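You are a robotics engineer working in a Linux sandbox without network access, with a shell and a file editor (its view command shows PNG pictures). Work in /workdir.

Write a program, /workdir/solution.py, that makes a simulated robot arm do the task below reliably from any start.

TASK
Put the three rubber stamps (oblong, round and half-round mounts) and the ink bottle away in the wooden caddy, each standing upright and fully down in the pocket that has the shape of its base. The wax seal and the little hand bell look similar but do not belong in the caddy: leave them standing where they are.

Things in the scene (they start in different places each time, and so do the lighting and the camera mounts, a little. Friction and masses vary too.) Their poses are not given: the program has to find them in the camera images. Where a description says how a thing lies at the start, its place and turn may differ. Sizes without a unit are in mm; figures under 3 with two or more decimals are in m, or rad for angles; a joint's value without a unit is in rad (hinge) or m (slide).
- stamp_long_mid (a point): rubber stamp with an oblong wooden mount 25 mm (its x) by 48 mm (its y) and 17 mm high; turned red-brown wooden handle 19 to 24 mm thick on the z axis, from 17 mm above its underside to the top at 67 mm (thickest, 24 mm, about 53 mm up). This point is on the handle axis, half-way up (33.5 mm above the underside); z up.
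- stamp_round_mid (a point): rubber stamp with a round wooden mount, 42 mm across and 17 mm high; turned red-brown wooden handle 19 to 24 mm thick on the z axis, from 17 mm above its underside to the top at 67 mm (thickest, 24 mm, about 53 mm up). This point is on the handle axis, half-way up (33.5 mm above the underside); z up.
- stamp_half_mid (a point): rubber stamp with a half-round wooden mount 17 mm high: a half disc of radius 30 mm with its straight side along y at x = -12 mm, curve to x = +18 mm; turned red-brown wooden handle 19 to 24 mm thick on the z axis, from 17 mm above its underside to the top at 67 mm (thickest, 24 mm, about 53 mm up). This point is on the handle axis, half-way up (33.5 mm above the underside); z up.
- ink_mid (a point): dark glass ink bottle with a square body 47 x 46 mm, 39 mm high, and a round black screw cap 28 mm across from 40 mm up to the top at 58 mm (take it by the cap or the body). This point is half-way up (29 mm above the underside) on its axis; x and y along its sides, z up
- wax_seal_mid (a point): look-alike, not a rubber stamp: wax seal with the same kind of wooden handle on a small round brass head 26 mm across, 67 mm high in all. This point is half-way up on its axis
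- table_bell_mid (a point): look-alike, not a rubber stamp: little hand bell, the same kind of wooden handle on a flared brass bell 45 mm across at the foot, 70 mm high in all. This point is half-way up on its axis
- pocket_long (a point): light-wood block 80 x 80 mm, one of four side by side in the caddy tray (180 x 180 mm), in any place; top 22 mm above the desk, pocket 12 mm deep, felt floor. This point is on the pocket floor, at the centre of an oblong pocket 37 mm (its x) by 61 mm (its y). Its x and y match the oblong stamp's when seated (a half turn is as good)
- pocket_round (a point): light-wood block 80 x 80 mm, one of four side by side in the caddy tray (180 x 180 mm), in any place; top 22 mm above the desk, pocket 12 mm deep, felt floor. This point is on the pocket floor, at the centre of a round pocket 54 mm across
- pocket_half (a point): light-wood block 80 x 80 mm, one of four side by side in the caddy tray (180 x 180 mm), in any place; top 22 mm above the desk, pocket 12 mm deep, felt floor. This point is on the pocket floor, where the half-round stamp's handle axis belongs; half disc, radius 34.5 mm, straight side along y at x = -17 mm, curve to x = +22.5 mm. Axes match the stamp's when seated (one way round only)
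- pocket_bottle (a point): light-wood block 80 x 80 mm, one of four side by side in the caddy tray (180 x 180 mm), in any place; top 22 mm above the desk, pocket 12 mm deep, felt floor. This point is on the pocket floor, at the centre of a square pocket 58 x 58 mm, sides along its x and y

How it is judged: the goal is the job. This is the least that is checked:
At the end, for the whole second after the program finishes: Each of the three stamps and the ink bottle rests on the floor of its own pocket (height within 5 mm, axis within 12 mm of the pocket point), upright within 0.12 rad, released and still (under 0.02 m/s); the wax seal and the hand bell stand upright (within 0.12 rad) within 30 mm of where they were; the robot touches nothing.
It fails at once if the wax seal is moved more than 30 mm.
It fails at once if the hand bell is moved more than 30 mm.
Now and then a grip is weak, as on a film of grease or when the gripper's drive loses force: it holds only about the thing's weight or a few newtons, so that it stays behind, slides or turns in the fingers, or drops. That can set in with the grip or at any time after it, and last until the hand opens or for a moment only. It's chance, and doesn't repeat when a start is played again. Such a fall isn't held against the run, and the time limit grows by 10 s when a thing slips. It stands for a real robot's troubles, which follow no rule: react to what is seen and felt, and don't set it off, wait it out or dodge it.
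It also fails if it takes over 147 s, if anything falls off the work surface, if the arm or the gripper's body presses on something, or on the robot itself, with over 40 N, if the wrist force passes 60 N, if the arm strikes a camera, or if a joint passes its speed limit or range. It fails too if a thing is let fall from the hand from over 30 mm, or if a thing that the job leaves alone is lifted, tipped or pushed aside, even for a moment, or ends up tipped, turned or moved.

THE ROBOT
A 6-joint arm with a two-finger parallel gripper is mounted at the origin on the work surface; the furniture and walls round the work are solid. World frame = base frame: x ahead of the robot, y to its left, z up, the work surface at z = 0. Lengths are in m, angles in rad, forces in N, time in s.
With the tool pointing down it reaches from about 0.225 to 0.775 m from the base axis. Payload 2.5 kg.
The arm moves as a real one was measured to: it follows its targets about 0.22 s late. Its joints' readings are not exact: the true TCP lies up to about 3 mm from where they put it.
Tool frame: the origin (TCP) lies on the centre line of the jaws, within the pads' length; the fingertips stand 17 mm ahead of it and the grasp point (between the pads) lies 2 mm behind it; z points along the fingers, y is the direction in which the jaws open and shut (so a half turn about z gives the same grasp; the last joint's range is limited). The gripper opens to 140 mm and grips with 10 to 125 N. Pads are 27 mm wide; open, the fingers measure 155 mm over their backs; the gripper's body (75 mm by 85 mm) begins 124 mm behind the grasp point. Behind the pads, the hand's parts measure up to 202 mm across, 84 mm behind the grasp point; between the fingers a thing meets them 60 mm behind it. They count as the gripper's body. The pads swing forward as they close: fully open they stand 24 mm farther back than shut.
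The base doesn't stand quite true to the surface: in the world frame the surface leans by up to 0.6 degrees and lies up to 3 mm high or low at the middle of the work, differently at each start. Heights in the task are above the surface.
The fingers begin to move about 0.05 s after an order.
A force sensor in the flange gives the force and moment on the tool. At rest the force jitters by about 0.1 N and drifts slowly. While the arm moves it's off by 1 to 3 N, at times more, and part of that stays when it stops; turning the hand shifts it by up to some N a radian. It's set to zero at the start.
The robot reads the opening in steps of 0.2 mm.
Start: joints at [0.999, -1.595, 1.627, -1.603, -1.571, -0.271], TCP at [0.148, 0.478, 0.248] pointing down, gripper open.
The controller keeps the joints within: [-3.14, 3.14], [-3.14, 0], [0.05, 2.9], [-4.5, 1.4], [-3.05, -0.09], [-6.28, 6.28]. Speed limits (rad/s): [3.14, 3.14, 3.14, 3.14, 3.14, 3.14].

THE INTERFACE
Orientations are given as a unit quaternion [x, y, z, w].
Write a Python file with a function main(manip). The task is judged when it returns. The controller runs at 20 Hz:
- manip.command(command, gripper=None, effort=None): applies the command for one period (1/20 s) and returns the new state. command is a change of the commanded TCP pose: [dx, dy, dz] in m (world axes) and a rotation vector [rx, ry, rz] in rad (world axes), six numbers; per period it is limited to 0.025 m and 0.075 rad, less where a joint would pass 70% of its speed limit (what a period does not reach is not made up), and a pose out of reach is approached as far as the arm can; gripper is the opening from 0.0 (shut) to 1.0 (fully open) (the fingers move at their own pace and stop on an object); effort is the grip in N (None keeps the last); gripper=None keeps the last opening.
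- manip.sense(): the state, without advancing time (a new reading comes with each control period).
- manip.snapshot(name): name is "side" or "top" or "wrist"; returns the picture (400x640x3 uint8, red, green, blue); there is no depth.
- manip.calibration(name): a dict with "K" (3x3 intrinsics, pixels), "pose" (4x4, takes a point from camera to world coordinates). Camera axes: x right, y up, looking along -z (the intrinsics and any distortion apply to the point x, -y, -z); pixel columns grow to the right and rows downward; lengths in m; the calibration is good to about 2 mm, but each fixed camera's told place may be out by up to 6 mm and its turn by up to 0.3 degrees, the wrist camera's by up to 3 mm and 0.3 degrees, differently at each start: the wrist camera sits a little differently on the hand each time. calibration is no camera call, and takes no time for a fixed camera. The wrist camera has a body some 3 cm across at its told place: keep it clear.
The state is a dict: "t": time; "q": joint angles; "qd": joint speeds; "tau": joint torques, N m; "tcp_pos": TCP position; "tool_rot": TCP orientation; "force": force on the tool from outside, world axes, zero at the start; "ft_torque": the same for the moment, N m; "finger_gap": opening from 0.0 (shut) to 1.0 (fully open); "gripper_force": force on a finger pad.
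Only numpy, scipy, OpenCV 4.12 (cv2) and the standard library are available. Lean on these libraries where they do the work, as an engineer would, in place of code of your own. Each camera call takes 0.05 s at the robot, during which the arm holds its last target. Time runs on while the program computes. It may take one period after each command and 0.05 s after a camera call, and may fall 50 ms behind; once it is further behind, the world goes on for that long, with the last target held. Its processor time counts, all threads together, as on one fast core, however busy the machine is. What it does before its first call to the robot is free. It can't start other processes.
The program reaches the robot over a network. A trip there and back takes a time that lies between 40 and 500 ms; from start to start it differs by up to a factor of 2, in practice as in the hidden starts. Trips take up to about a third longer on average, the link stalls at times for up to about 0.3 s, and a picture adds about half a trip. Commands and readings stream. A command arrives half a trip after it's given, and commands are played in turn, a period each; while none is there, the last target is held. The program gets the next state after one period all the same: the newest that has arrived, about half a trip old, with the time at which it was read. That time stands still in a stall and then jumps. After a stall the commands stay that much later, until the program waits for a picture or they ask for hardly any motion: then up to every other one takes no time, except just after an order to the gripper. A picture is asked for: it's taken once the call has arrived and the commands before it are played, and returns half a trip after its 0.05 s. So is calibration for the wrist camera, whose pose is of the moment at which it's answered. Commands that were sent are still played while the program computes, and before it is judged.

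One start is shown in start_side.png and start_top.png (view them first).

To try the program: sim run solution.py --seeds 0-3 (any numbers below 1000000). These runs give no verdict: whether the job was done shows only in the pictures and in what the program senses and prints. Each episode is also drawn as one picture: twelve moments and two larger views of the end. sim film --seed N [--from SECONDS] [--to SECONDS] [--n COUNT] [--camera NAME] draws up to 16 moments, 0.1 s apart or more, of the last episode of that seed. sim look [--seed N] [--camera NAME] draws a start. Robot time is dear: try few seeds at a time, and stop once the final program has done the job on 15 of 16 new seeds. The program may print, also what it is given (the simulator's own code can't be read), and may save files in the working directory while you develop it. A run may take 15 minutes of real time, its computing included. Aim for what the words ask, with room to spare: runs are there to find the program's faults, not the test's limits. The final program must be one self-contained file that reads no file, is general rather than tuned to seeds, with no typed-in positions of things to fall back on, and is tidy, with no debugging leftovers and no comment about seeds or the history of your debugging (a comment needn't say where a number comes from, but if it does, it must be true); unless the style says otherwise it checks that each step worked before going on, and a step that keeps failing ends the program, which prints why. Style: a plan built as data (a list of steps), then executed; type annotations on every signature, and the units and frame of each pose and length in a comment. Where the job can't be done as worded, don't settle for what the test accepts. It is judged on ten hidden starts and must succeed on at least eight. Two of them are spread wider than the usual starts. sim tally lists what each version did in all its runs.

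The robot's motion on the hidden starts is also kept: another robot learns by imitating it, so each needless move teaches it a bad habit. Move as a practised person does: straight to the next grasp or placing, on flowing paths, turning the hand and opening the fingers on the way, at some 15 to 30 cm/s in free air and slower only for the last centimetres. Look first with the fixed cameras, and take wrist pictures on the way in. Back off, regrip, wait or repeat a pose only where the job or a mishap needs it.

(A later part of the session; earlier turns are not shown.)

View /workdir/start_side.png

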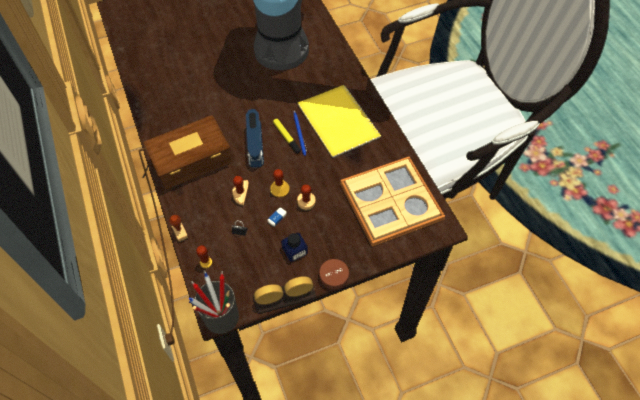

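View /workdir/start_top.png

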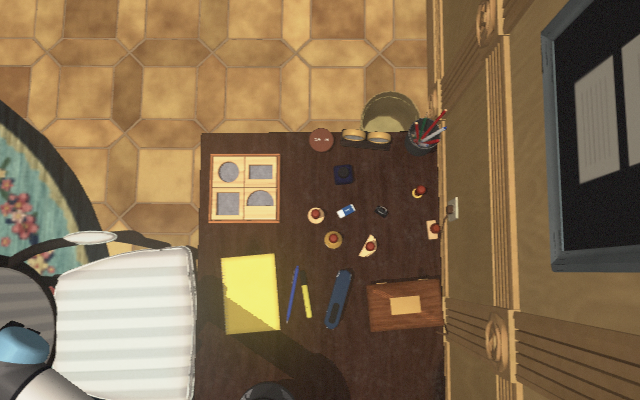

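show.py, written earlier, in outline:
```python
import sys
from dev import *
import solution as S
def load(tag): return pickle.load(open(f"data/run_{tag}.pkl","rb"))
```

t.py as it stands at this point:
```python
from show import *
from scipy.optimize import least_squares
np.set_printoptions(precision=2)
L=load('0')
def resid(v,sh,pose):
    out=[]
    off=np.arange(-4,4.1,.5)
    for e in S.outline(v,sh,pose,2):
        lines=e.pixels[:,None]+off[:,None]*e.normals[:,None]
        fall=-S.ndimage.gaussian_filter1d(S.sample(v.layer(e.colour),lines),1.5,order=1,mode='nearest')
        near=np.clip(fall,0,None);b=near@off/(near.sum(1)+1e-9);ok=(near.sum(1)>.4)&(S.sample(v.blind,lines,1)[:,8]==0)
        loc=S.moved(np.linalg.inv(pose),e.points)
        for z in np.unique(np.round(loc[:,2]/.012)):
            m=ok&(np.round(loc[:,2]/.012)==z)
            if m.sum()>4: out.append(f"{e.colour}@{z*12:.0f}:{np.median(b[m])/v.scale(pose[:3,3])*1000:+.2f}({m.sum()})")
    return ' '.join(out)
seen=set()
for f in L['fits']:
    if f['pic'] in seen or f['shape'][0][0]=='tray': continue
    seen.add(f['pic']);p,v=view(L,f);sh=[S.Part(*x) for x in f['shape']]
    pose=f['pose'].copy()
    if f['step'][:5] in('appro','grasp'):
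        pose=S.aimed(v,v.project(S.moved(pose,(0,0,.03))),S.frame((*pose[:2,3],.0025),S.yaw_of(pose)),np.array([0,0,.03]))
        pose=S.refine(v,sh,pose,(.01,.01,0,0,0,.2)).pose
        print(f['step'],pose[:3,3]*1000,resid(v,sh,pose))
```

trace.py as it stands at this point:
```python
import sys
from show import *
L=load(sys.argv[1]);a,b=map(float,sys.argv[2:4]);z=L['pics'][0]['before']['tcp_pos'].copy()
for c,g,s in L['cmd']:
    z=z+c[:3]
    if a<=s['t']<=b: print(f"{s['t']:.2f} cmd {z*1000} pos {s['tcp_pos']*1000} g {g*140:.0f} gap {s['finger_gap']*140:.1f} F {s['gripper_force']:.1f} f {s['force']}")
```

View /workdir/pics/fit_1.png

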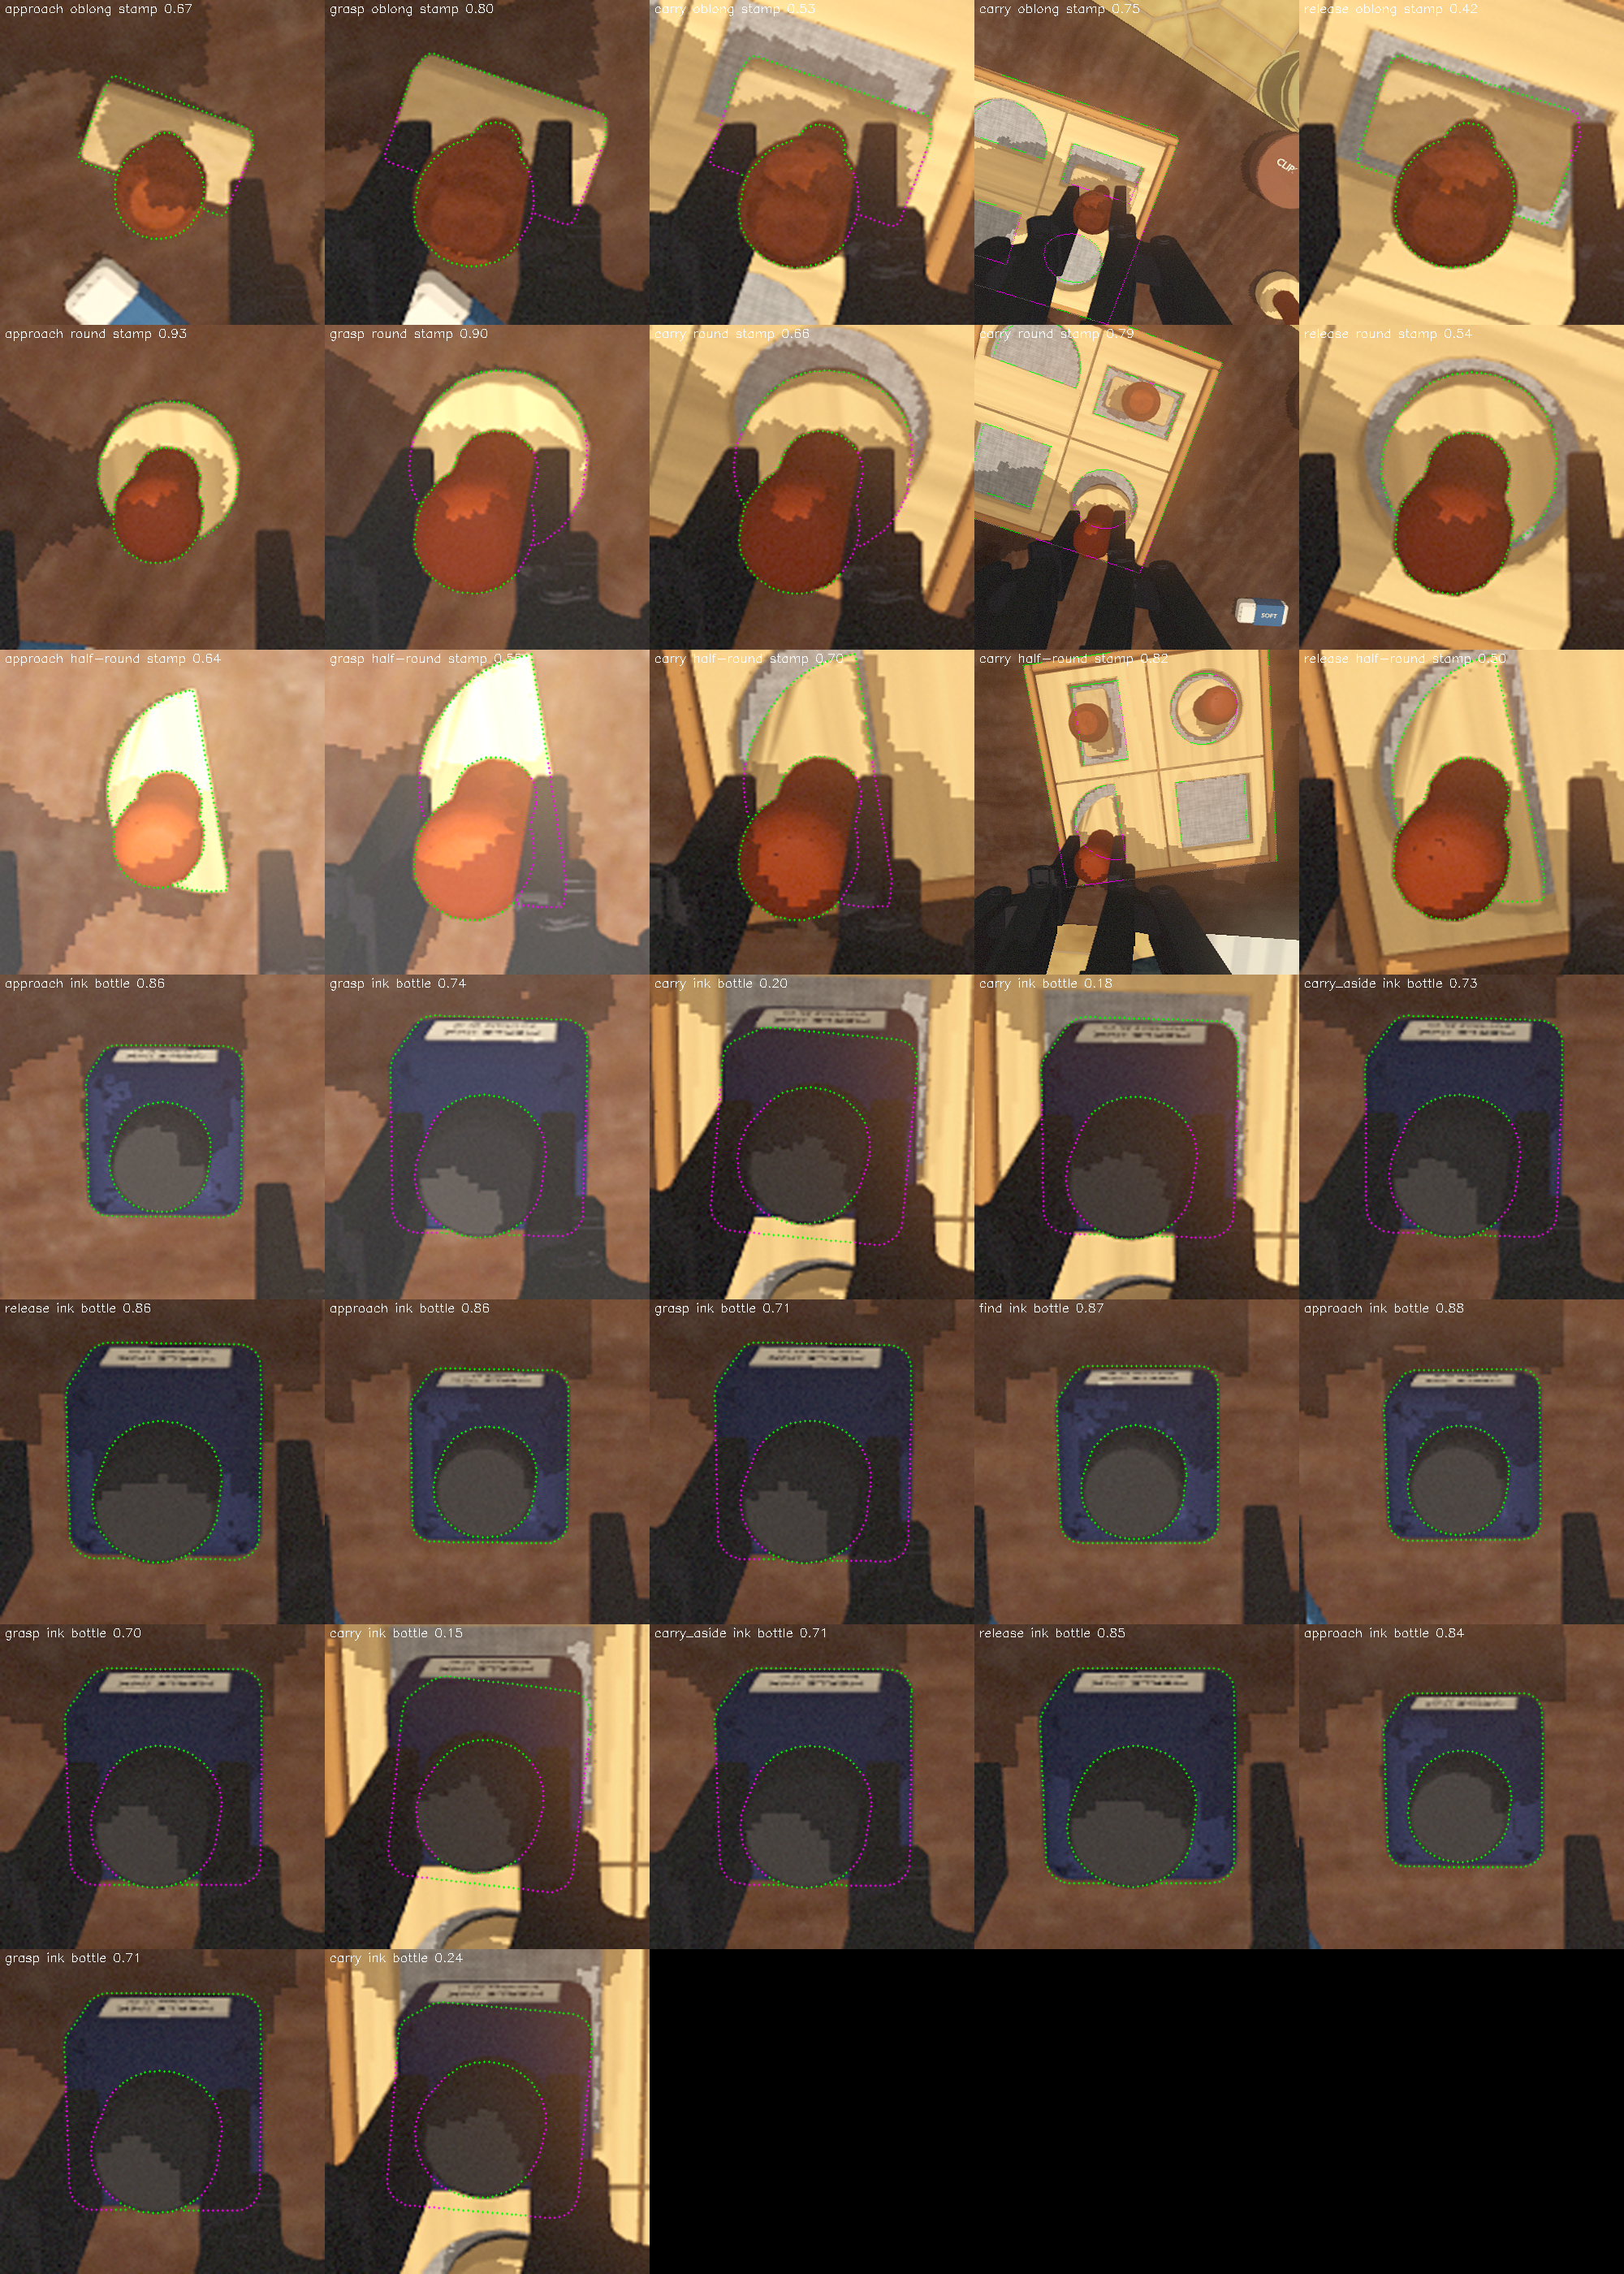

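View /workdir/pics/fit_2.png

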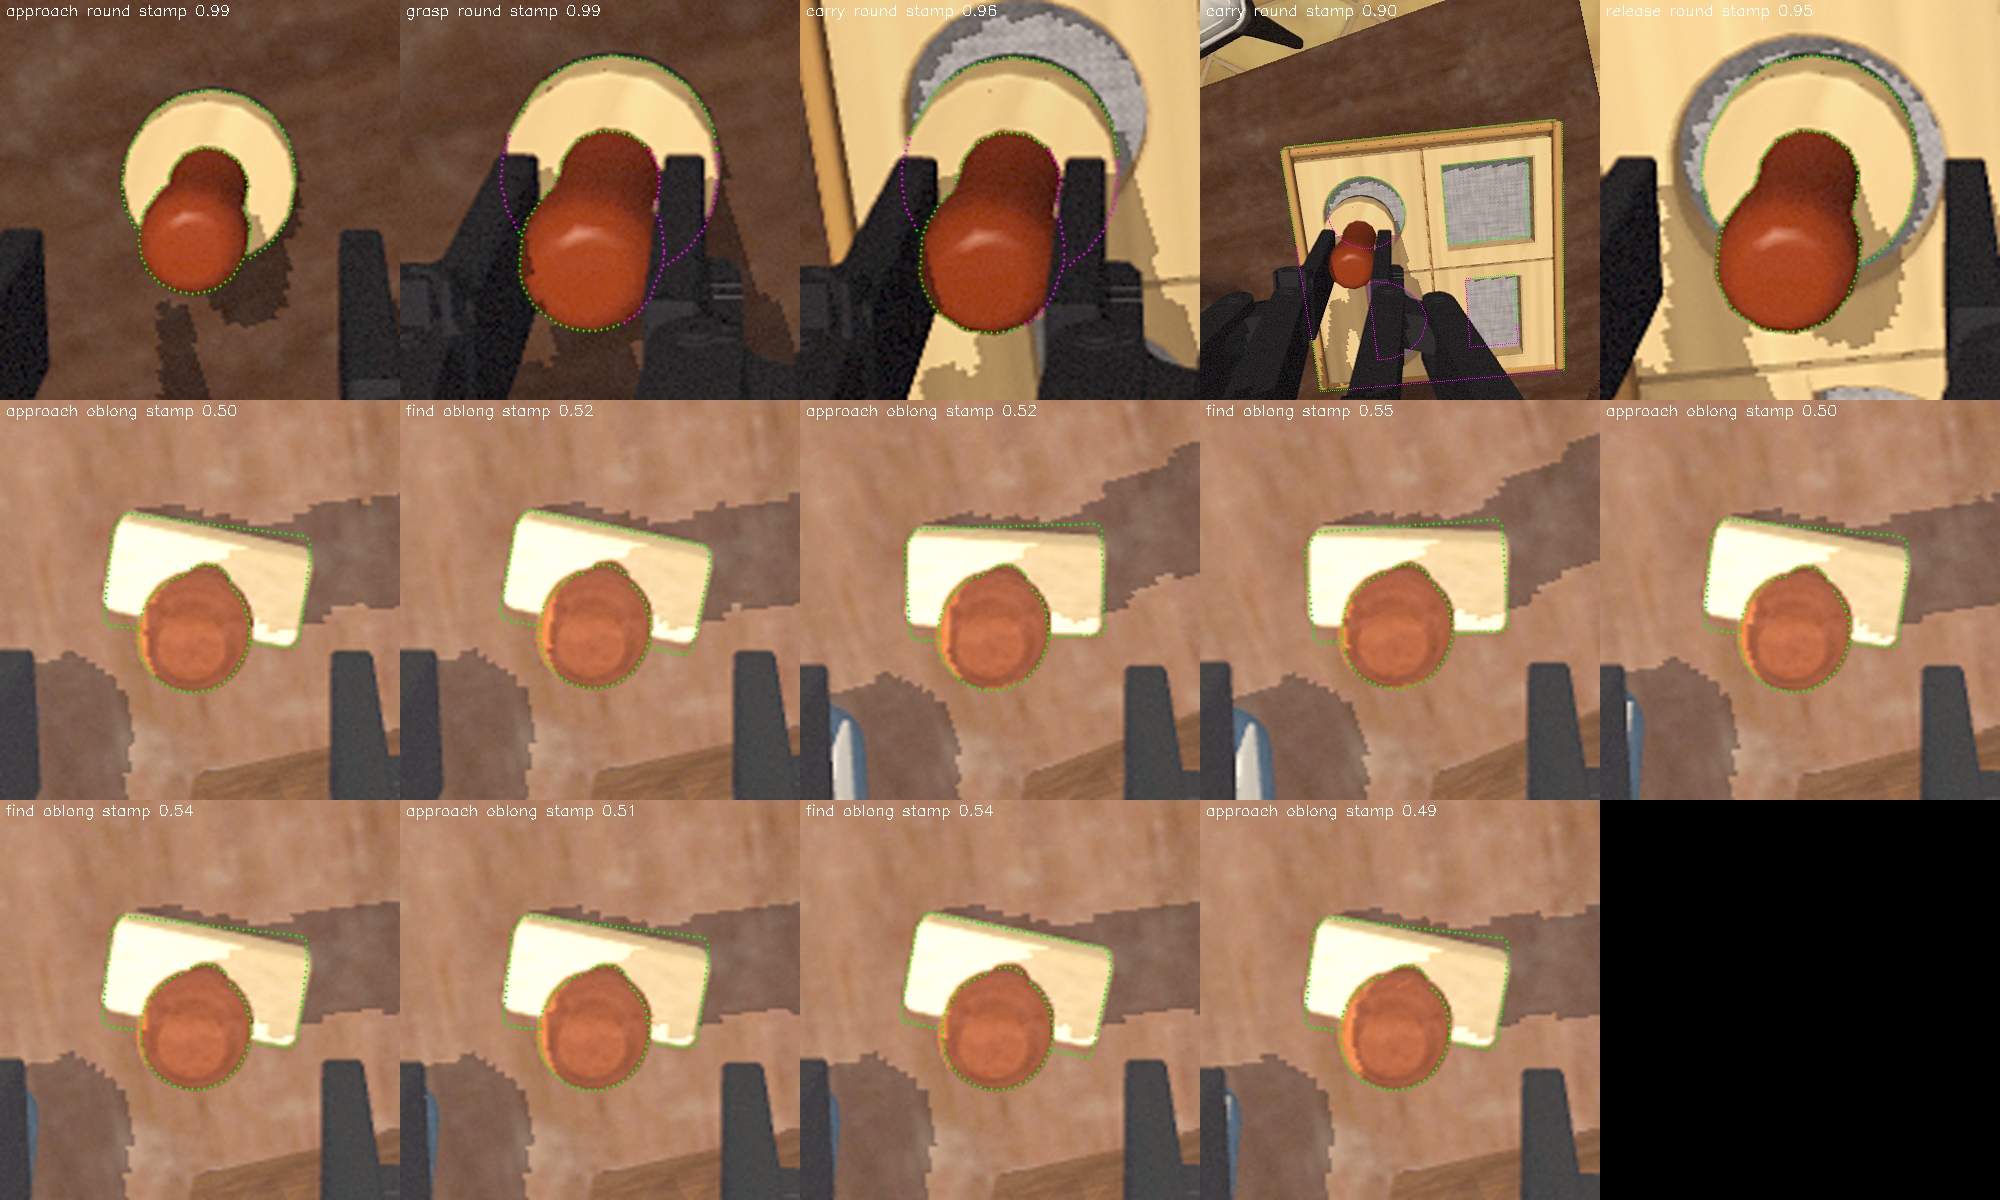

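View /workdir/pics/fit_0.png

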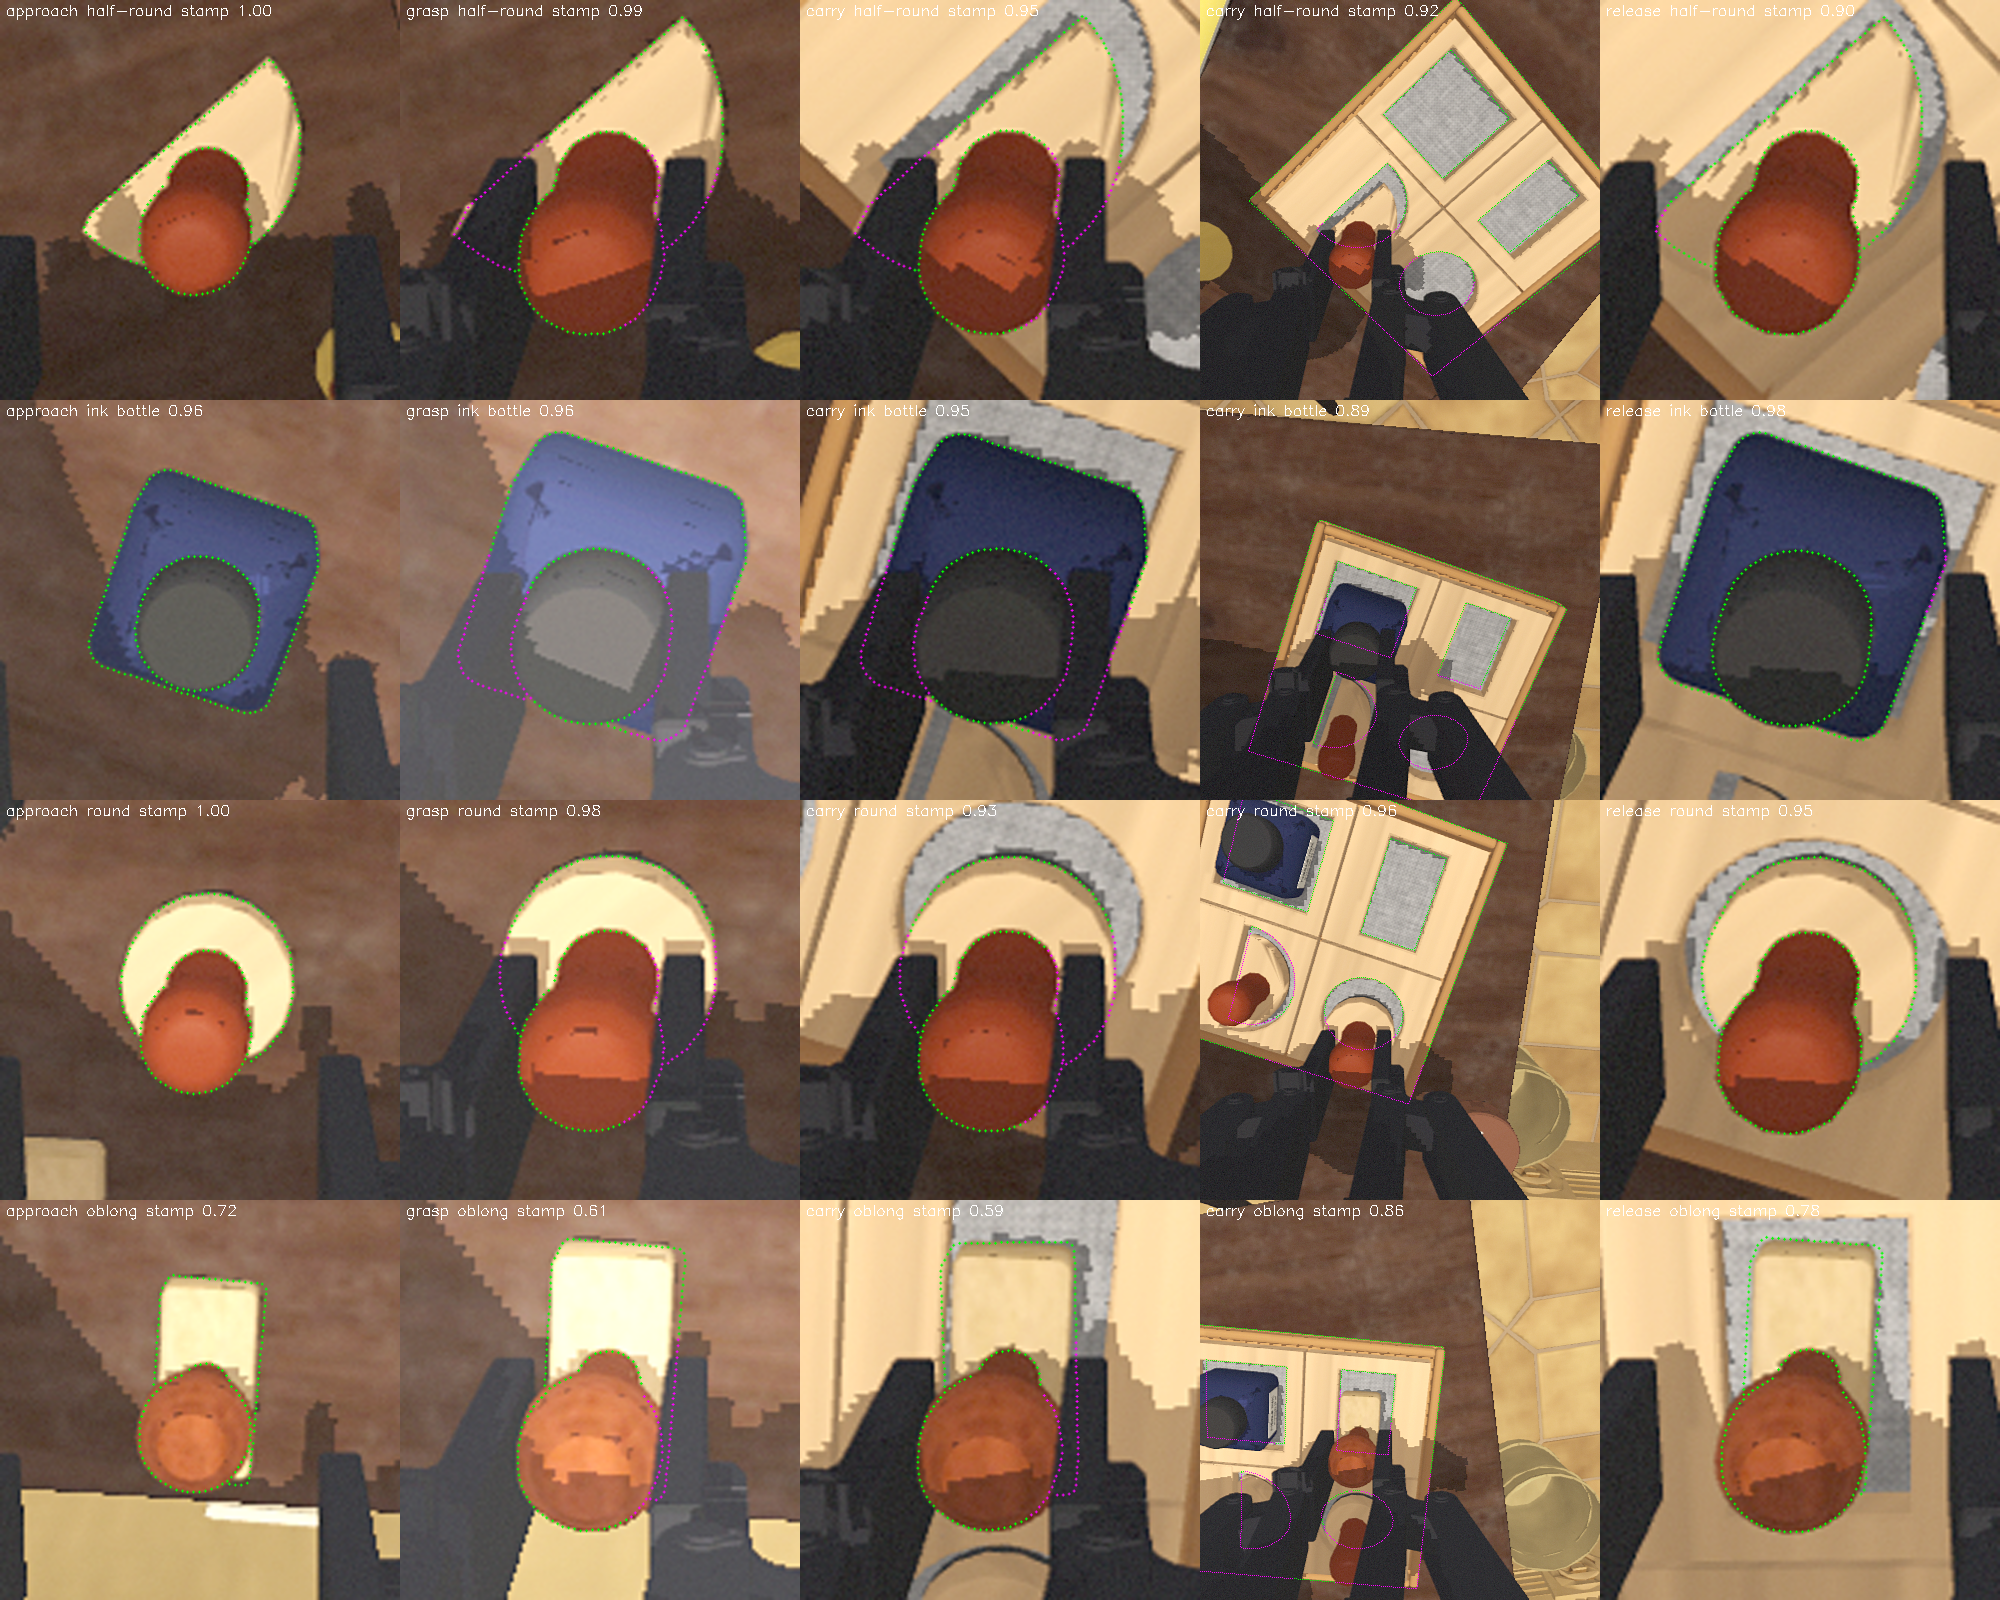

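```bash
cd /workdir; cat > t.py <<'E'
from show import *
L=load('1');I=[]
for i in (2,4,8,10,15,16):
    p=L['pics'][i];v=S.View(p['im'],p['K'],p['cam']);print(i,p['step'],(p['im'][0,0]+4.)/[c[0,0] for c in v.rgb]-4)
    g=lambda *n:np.uint8(255*np.dstack([v.layer(k) for k in n]))
    I+=[p['im'],g('red','pale','blue'),g('tray','felt','black')]
grid(I,3,'pics/z.png')
E
python3 t.py; python3 trace.py 1 41.9 42.9;python3 trace.py 2 6.6 8 | cut -c1-110
```

View /workdir/pics/z.png

```text
2 approach oblong stamp [81. 49. 34.]
4 carry oblong stamp [90. 55. 38.]
8 carry round stamp [80. 48. 33.]
10 approach half-round stamp [134.  95.  73.]
15 grasp ink bottle [138.  89.  61.]
16 carry ink bottle [57. 37. 27.]
41.90 cmd [ 562.8 -130.3   63.3] pos [ 562.8 -130.3   64. ] g 0 gap 56.0 F 0.0 f [1.5 1.6 0.4]
41.95 cmd [ 562.8 -130.3   63.3] pos [ 562.8 -130.3   63.7] g 0 gap 50.1 F 0.0 f [1.6 1.8 0.3]
42.00 cmd [ 562.8 -130.3   63.3] pos [ 562.8 -130.3   63.6] g 0 gap 37.8 F 0.0 f [1.8 1.8 0.7]
42.27 cmd [ 562.8 -130.3   64.3] pos [ 562.9 -130.4   63.5] g 0 gap 25.6 F 15.8 f [1.4 1.8 2.9]
42.33 cmd [ 562.8 -130.3   66.3] pos [ 562.9 -130.4   63.4] g 0 gap 26.2 F 8.6 f [2.  1.7 1.8]
42.38 cmd [ 562.8 -130.3   69.3] pos [ 562.9 -130.4   63.4] g 0 gap 26.2 F 7.9 f [2.2 1.7 1.8]
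42.42 cmd [ 562.8 -130.3   73.3] pos [ 562.9 -130.4   63.4] g 0 gap 26.2 F 7.8 f [2.3 1.8 0.7]
42.48 cmd [ 562.8 -130.3   78.3] pos [ 562.8 -130.3   63.6] g 0 gap 26.2 F 7.6 f [ 2.3  1.8 -0.2]
42.53 cmd [ 562.8 -130.3   84.3] pos [ 562.8 -130.3   64.4] g 0 gap 26.2 F 7.2 f [ 2.1  2.1 -0.7]
42.58 cmd [ 562.8 -130.3   91.3] pos [ 562.7 -130.3   65.7] g 0 gap 26.2 F 6.3 f [ 1.6  2.2 -0.3]
42.62 cmd [ 562.8 -130.3   98.3] pos [ 562.7 -130.3   67.5] g 0 gap 26.2 F 5.2 f [ 2.   2.  -0.7]
42.67 cmd [ 562.8 -130.3  105.3] pos [ 562.8 -130.3   70.3] g 0 gap 26.0 F 3.7 f [ 1.7  1.8 -1. ]
42.73 cmd [ 562.8 -130.3  112.3] pos [ 562.8 -130.3   74.7] g 0 gap 23.1 F 9.1 f [1.1 2.3 7.3]
42.78 cmd [ 562.8 -130.3  119.3] pos [ 562.9 -130.4   79.6] g 0 gap 4.5 F 0.0 f [ 2.2  0.4 -0.7]
42.83 cmd [ 562.8 -130.3  121.2] pos [ 562.9 -130.4   84. ] g 56 gap 0.3 F 0.0 f [ 1.5  1.7 -0.9]
42.88 cmd [ 562.8 -130.3  123.1] pos [ 562.9 -130.4   90.9] g 56 gap 0.0 F 0.0 f [ 1.9  1.7 -1. ]
6.73 cmd [ 572.2 -127.4   53.3] pos [ 572.2 -127.4   52.6] g 0 gap 22.0 F 14.5 f [-2.2 -0.   4.7]
6.79 cmd [ 572.2 -127.4   55.3] pos [ 572.2 -127.4   52.6] g 0 gap 22.0 F 14.5 f [-2.   0.3  4.6]
6.83 cmd [ 572.2 -127.4   58.3] pos [ 572.2 -127.4   52.6] g 0 gap 22.0 F 14.5 f [-2.2  0.2  4.8]
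6.85 cmd [ 572.2 -127.4   62.3] pos [ 572.2 -127.4   52.6] g 0 gap 22.0 F 14.5 f [-1.9 -0.1  4.7]
6.94 cmd [ 572.2 -127.4   67.3] pos [ 572.1 -127.4   52.8] g 0 gap 22.0 F 14.6 f [ 0.1 -0.2 -0.7]
6.98 cmd [ 572.2 -127.4   73.3] pos [ 572.1 -127.3   53.4] g 0 gap 22.0 F 14.6 f [ 0.2 -0.5 -0.6]
7.03 cmd [ 572.2 -127.4   80.3] pos [ 572.1 -127.4   54.4] g 0 gap 22.2 F 12.6 f [ 0.2 -0.1 -1. ]
7.08 cmd [ 572.2 -127.2   87.2] pos [ 572.1 -127.4   56.2] g 0 gap 22.3 F 10.4 f [ 0.1 -0.4 -1.5]
7.13 cmd [ 571.8 -125.2   93.1] pos [ 572.1 -127.4   58.9] g 0 gap 22.3 F 10.1 f [ 0.5 -0.1 -1.2]
7.18 cmd [ 571.1 -121.4   98. ] pos [ 572.1 -127.3   62.1] g 0 gap 22.3 F 10.1 f [-0.5 -0.2 -1. ]
7.22 cmd [ 570.  -115.7  101.9] pos [ 572.1 -127.4   64.8] g 0 gap 22.3 F 10.1 f [-0.   0.1 -1.5]
7.25 cmd [ 568.6 -108.2  104.8] pos [ 572.1 -127.4   67.9] g 0 gap 22.3 F 10.1 f [-0.6 -0.4 -1.2]
7.31 cmd [566.9 -98.9 106.7] pos [ 572.2 -127.2   74. ] g 0 gap 22.3 F 10.1 f [ 0.2 -0.6 -0.9]
7.39 cmd [564.8 -87.8 107.6] pos [ 572.  -125.8   83.2] g 0 gap 22.3 F 10.1 f [-0.1 -0.7 -1.2]
7.43 cmd [562.4 -75.  107.6] pos [ 571.7 -124.    87.6] g 0 gap 22.3 F 10.1 f [ 0.3 -1.7 -0.3]
7.48 cmd [560.  -62.2 107.6] pos [ 571.1 -120.6   92.4] g 0 gap 22.3 F 10.1 f [ 0.  -1.3 -0.9]
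7.50 cmd [557.6 -49.5 107.6] pos [ 570.9 -119.2   93.9] g 0 gap 22.3 F 10.1 f [ 0.4 -1.3 -0.7]
7.58 cmd [555.2 -36.7 107.6] pos [ 569.1 -109.3   99.9] g 0 gap 22.3 F 10.1 f [ 0.8 -1.7  0.4]
7.62 cmd [552.9 -23.9 107.6] pos [ 568.2 -104.1  101.6] g 0 gap 22.3 F 10.1 f [ 0.3 -2.2  0.2]
7.68 cmd [550.5 -11.1 107.6] pos [566.  -91.7 104.2] g 0 gap 22.3 F 10.1 f [ 0.2 -2.2  0.1]
7.73 cmd [548.1   1.7 107.6] pos [564.1 -81.1 105.4] g 0 gap 22.3 F 10.1 f [-0.1 -0.9 -0.7]
7.77 cmd [545.7  14.4 107.6] pos [562.8 -73.6 106. ] g 0 gap 22.3 F 10.1 f [-1.  -0.4 -0.9]
7.83 cmd [543.3  27.2 107.6] pos [560.3 -59.9 106.6] g 0 gap 22.3 F 10.1 f [-0.5 -1.6  0.2]
7.88 cmd [541.   39.6 107.4] pos [558.1 -47.8 107. ] g 0 gap 22.3 F 10.1 f [-0.4 -1.  -0.5]
7.92 cmd [539.   50.2 106.2] pos [556.3 -37.8 107.2] g 0 gap 22.3 F 10.1 f [ 0.  -0.9 -0.4]
7.98 cmd [537.4  59.  104.4] pos [553.3 -21.7 107.4] g 0 gap 22.3 F 10.1 f [-0.2 -0.6  0.1]
```

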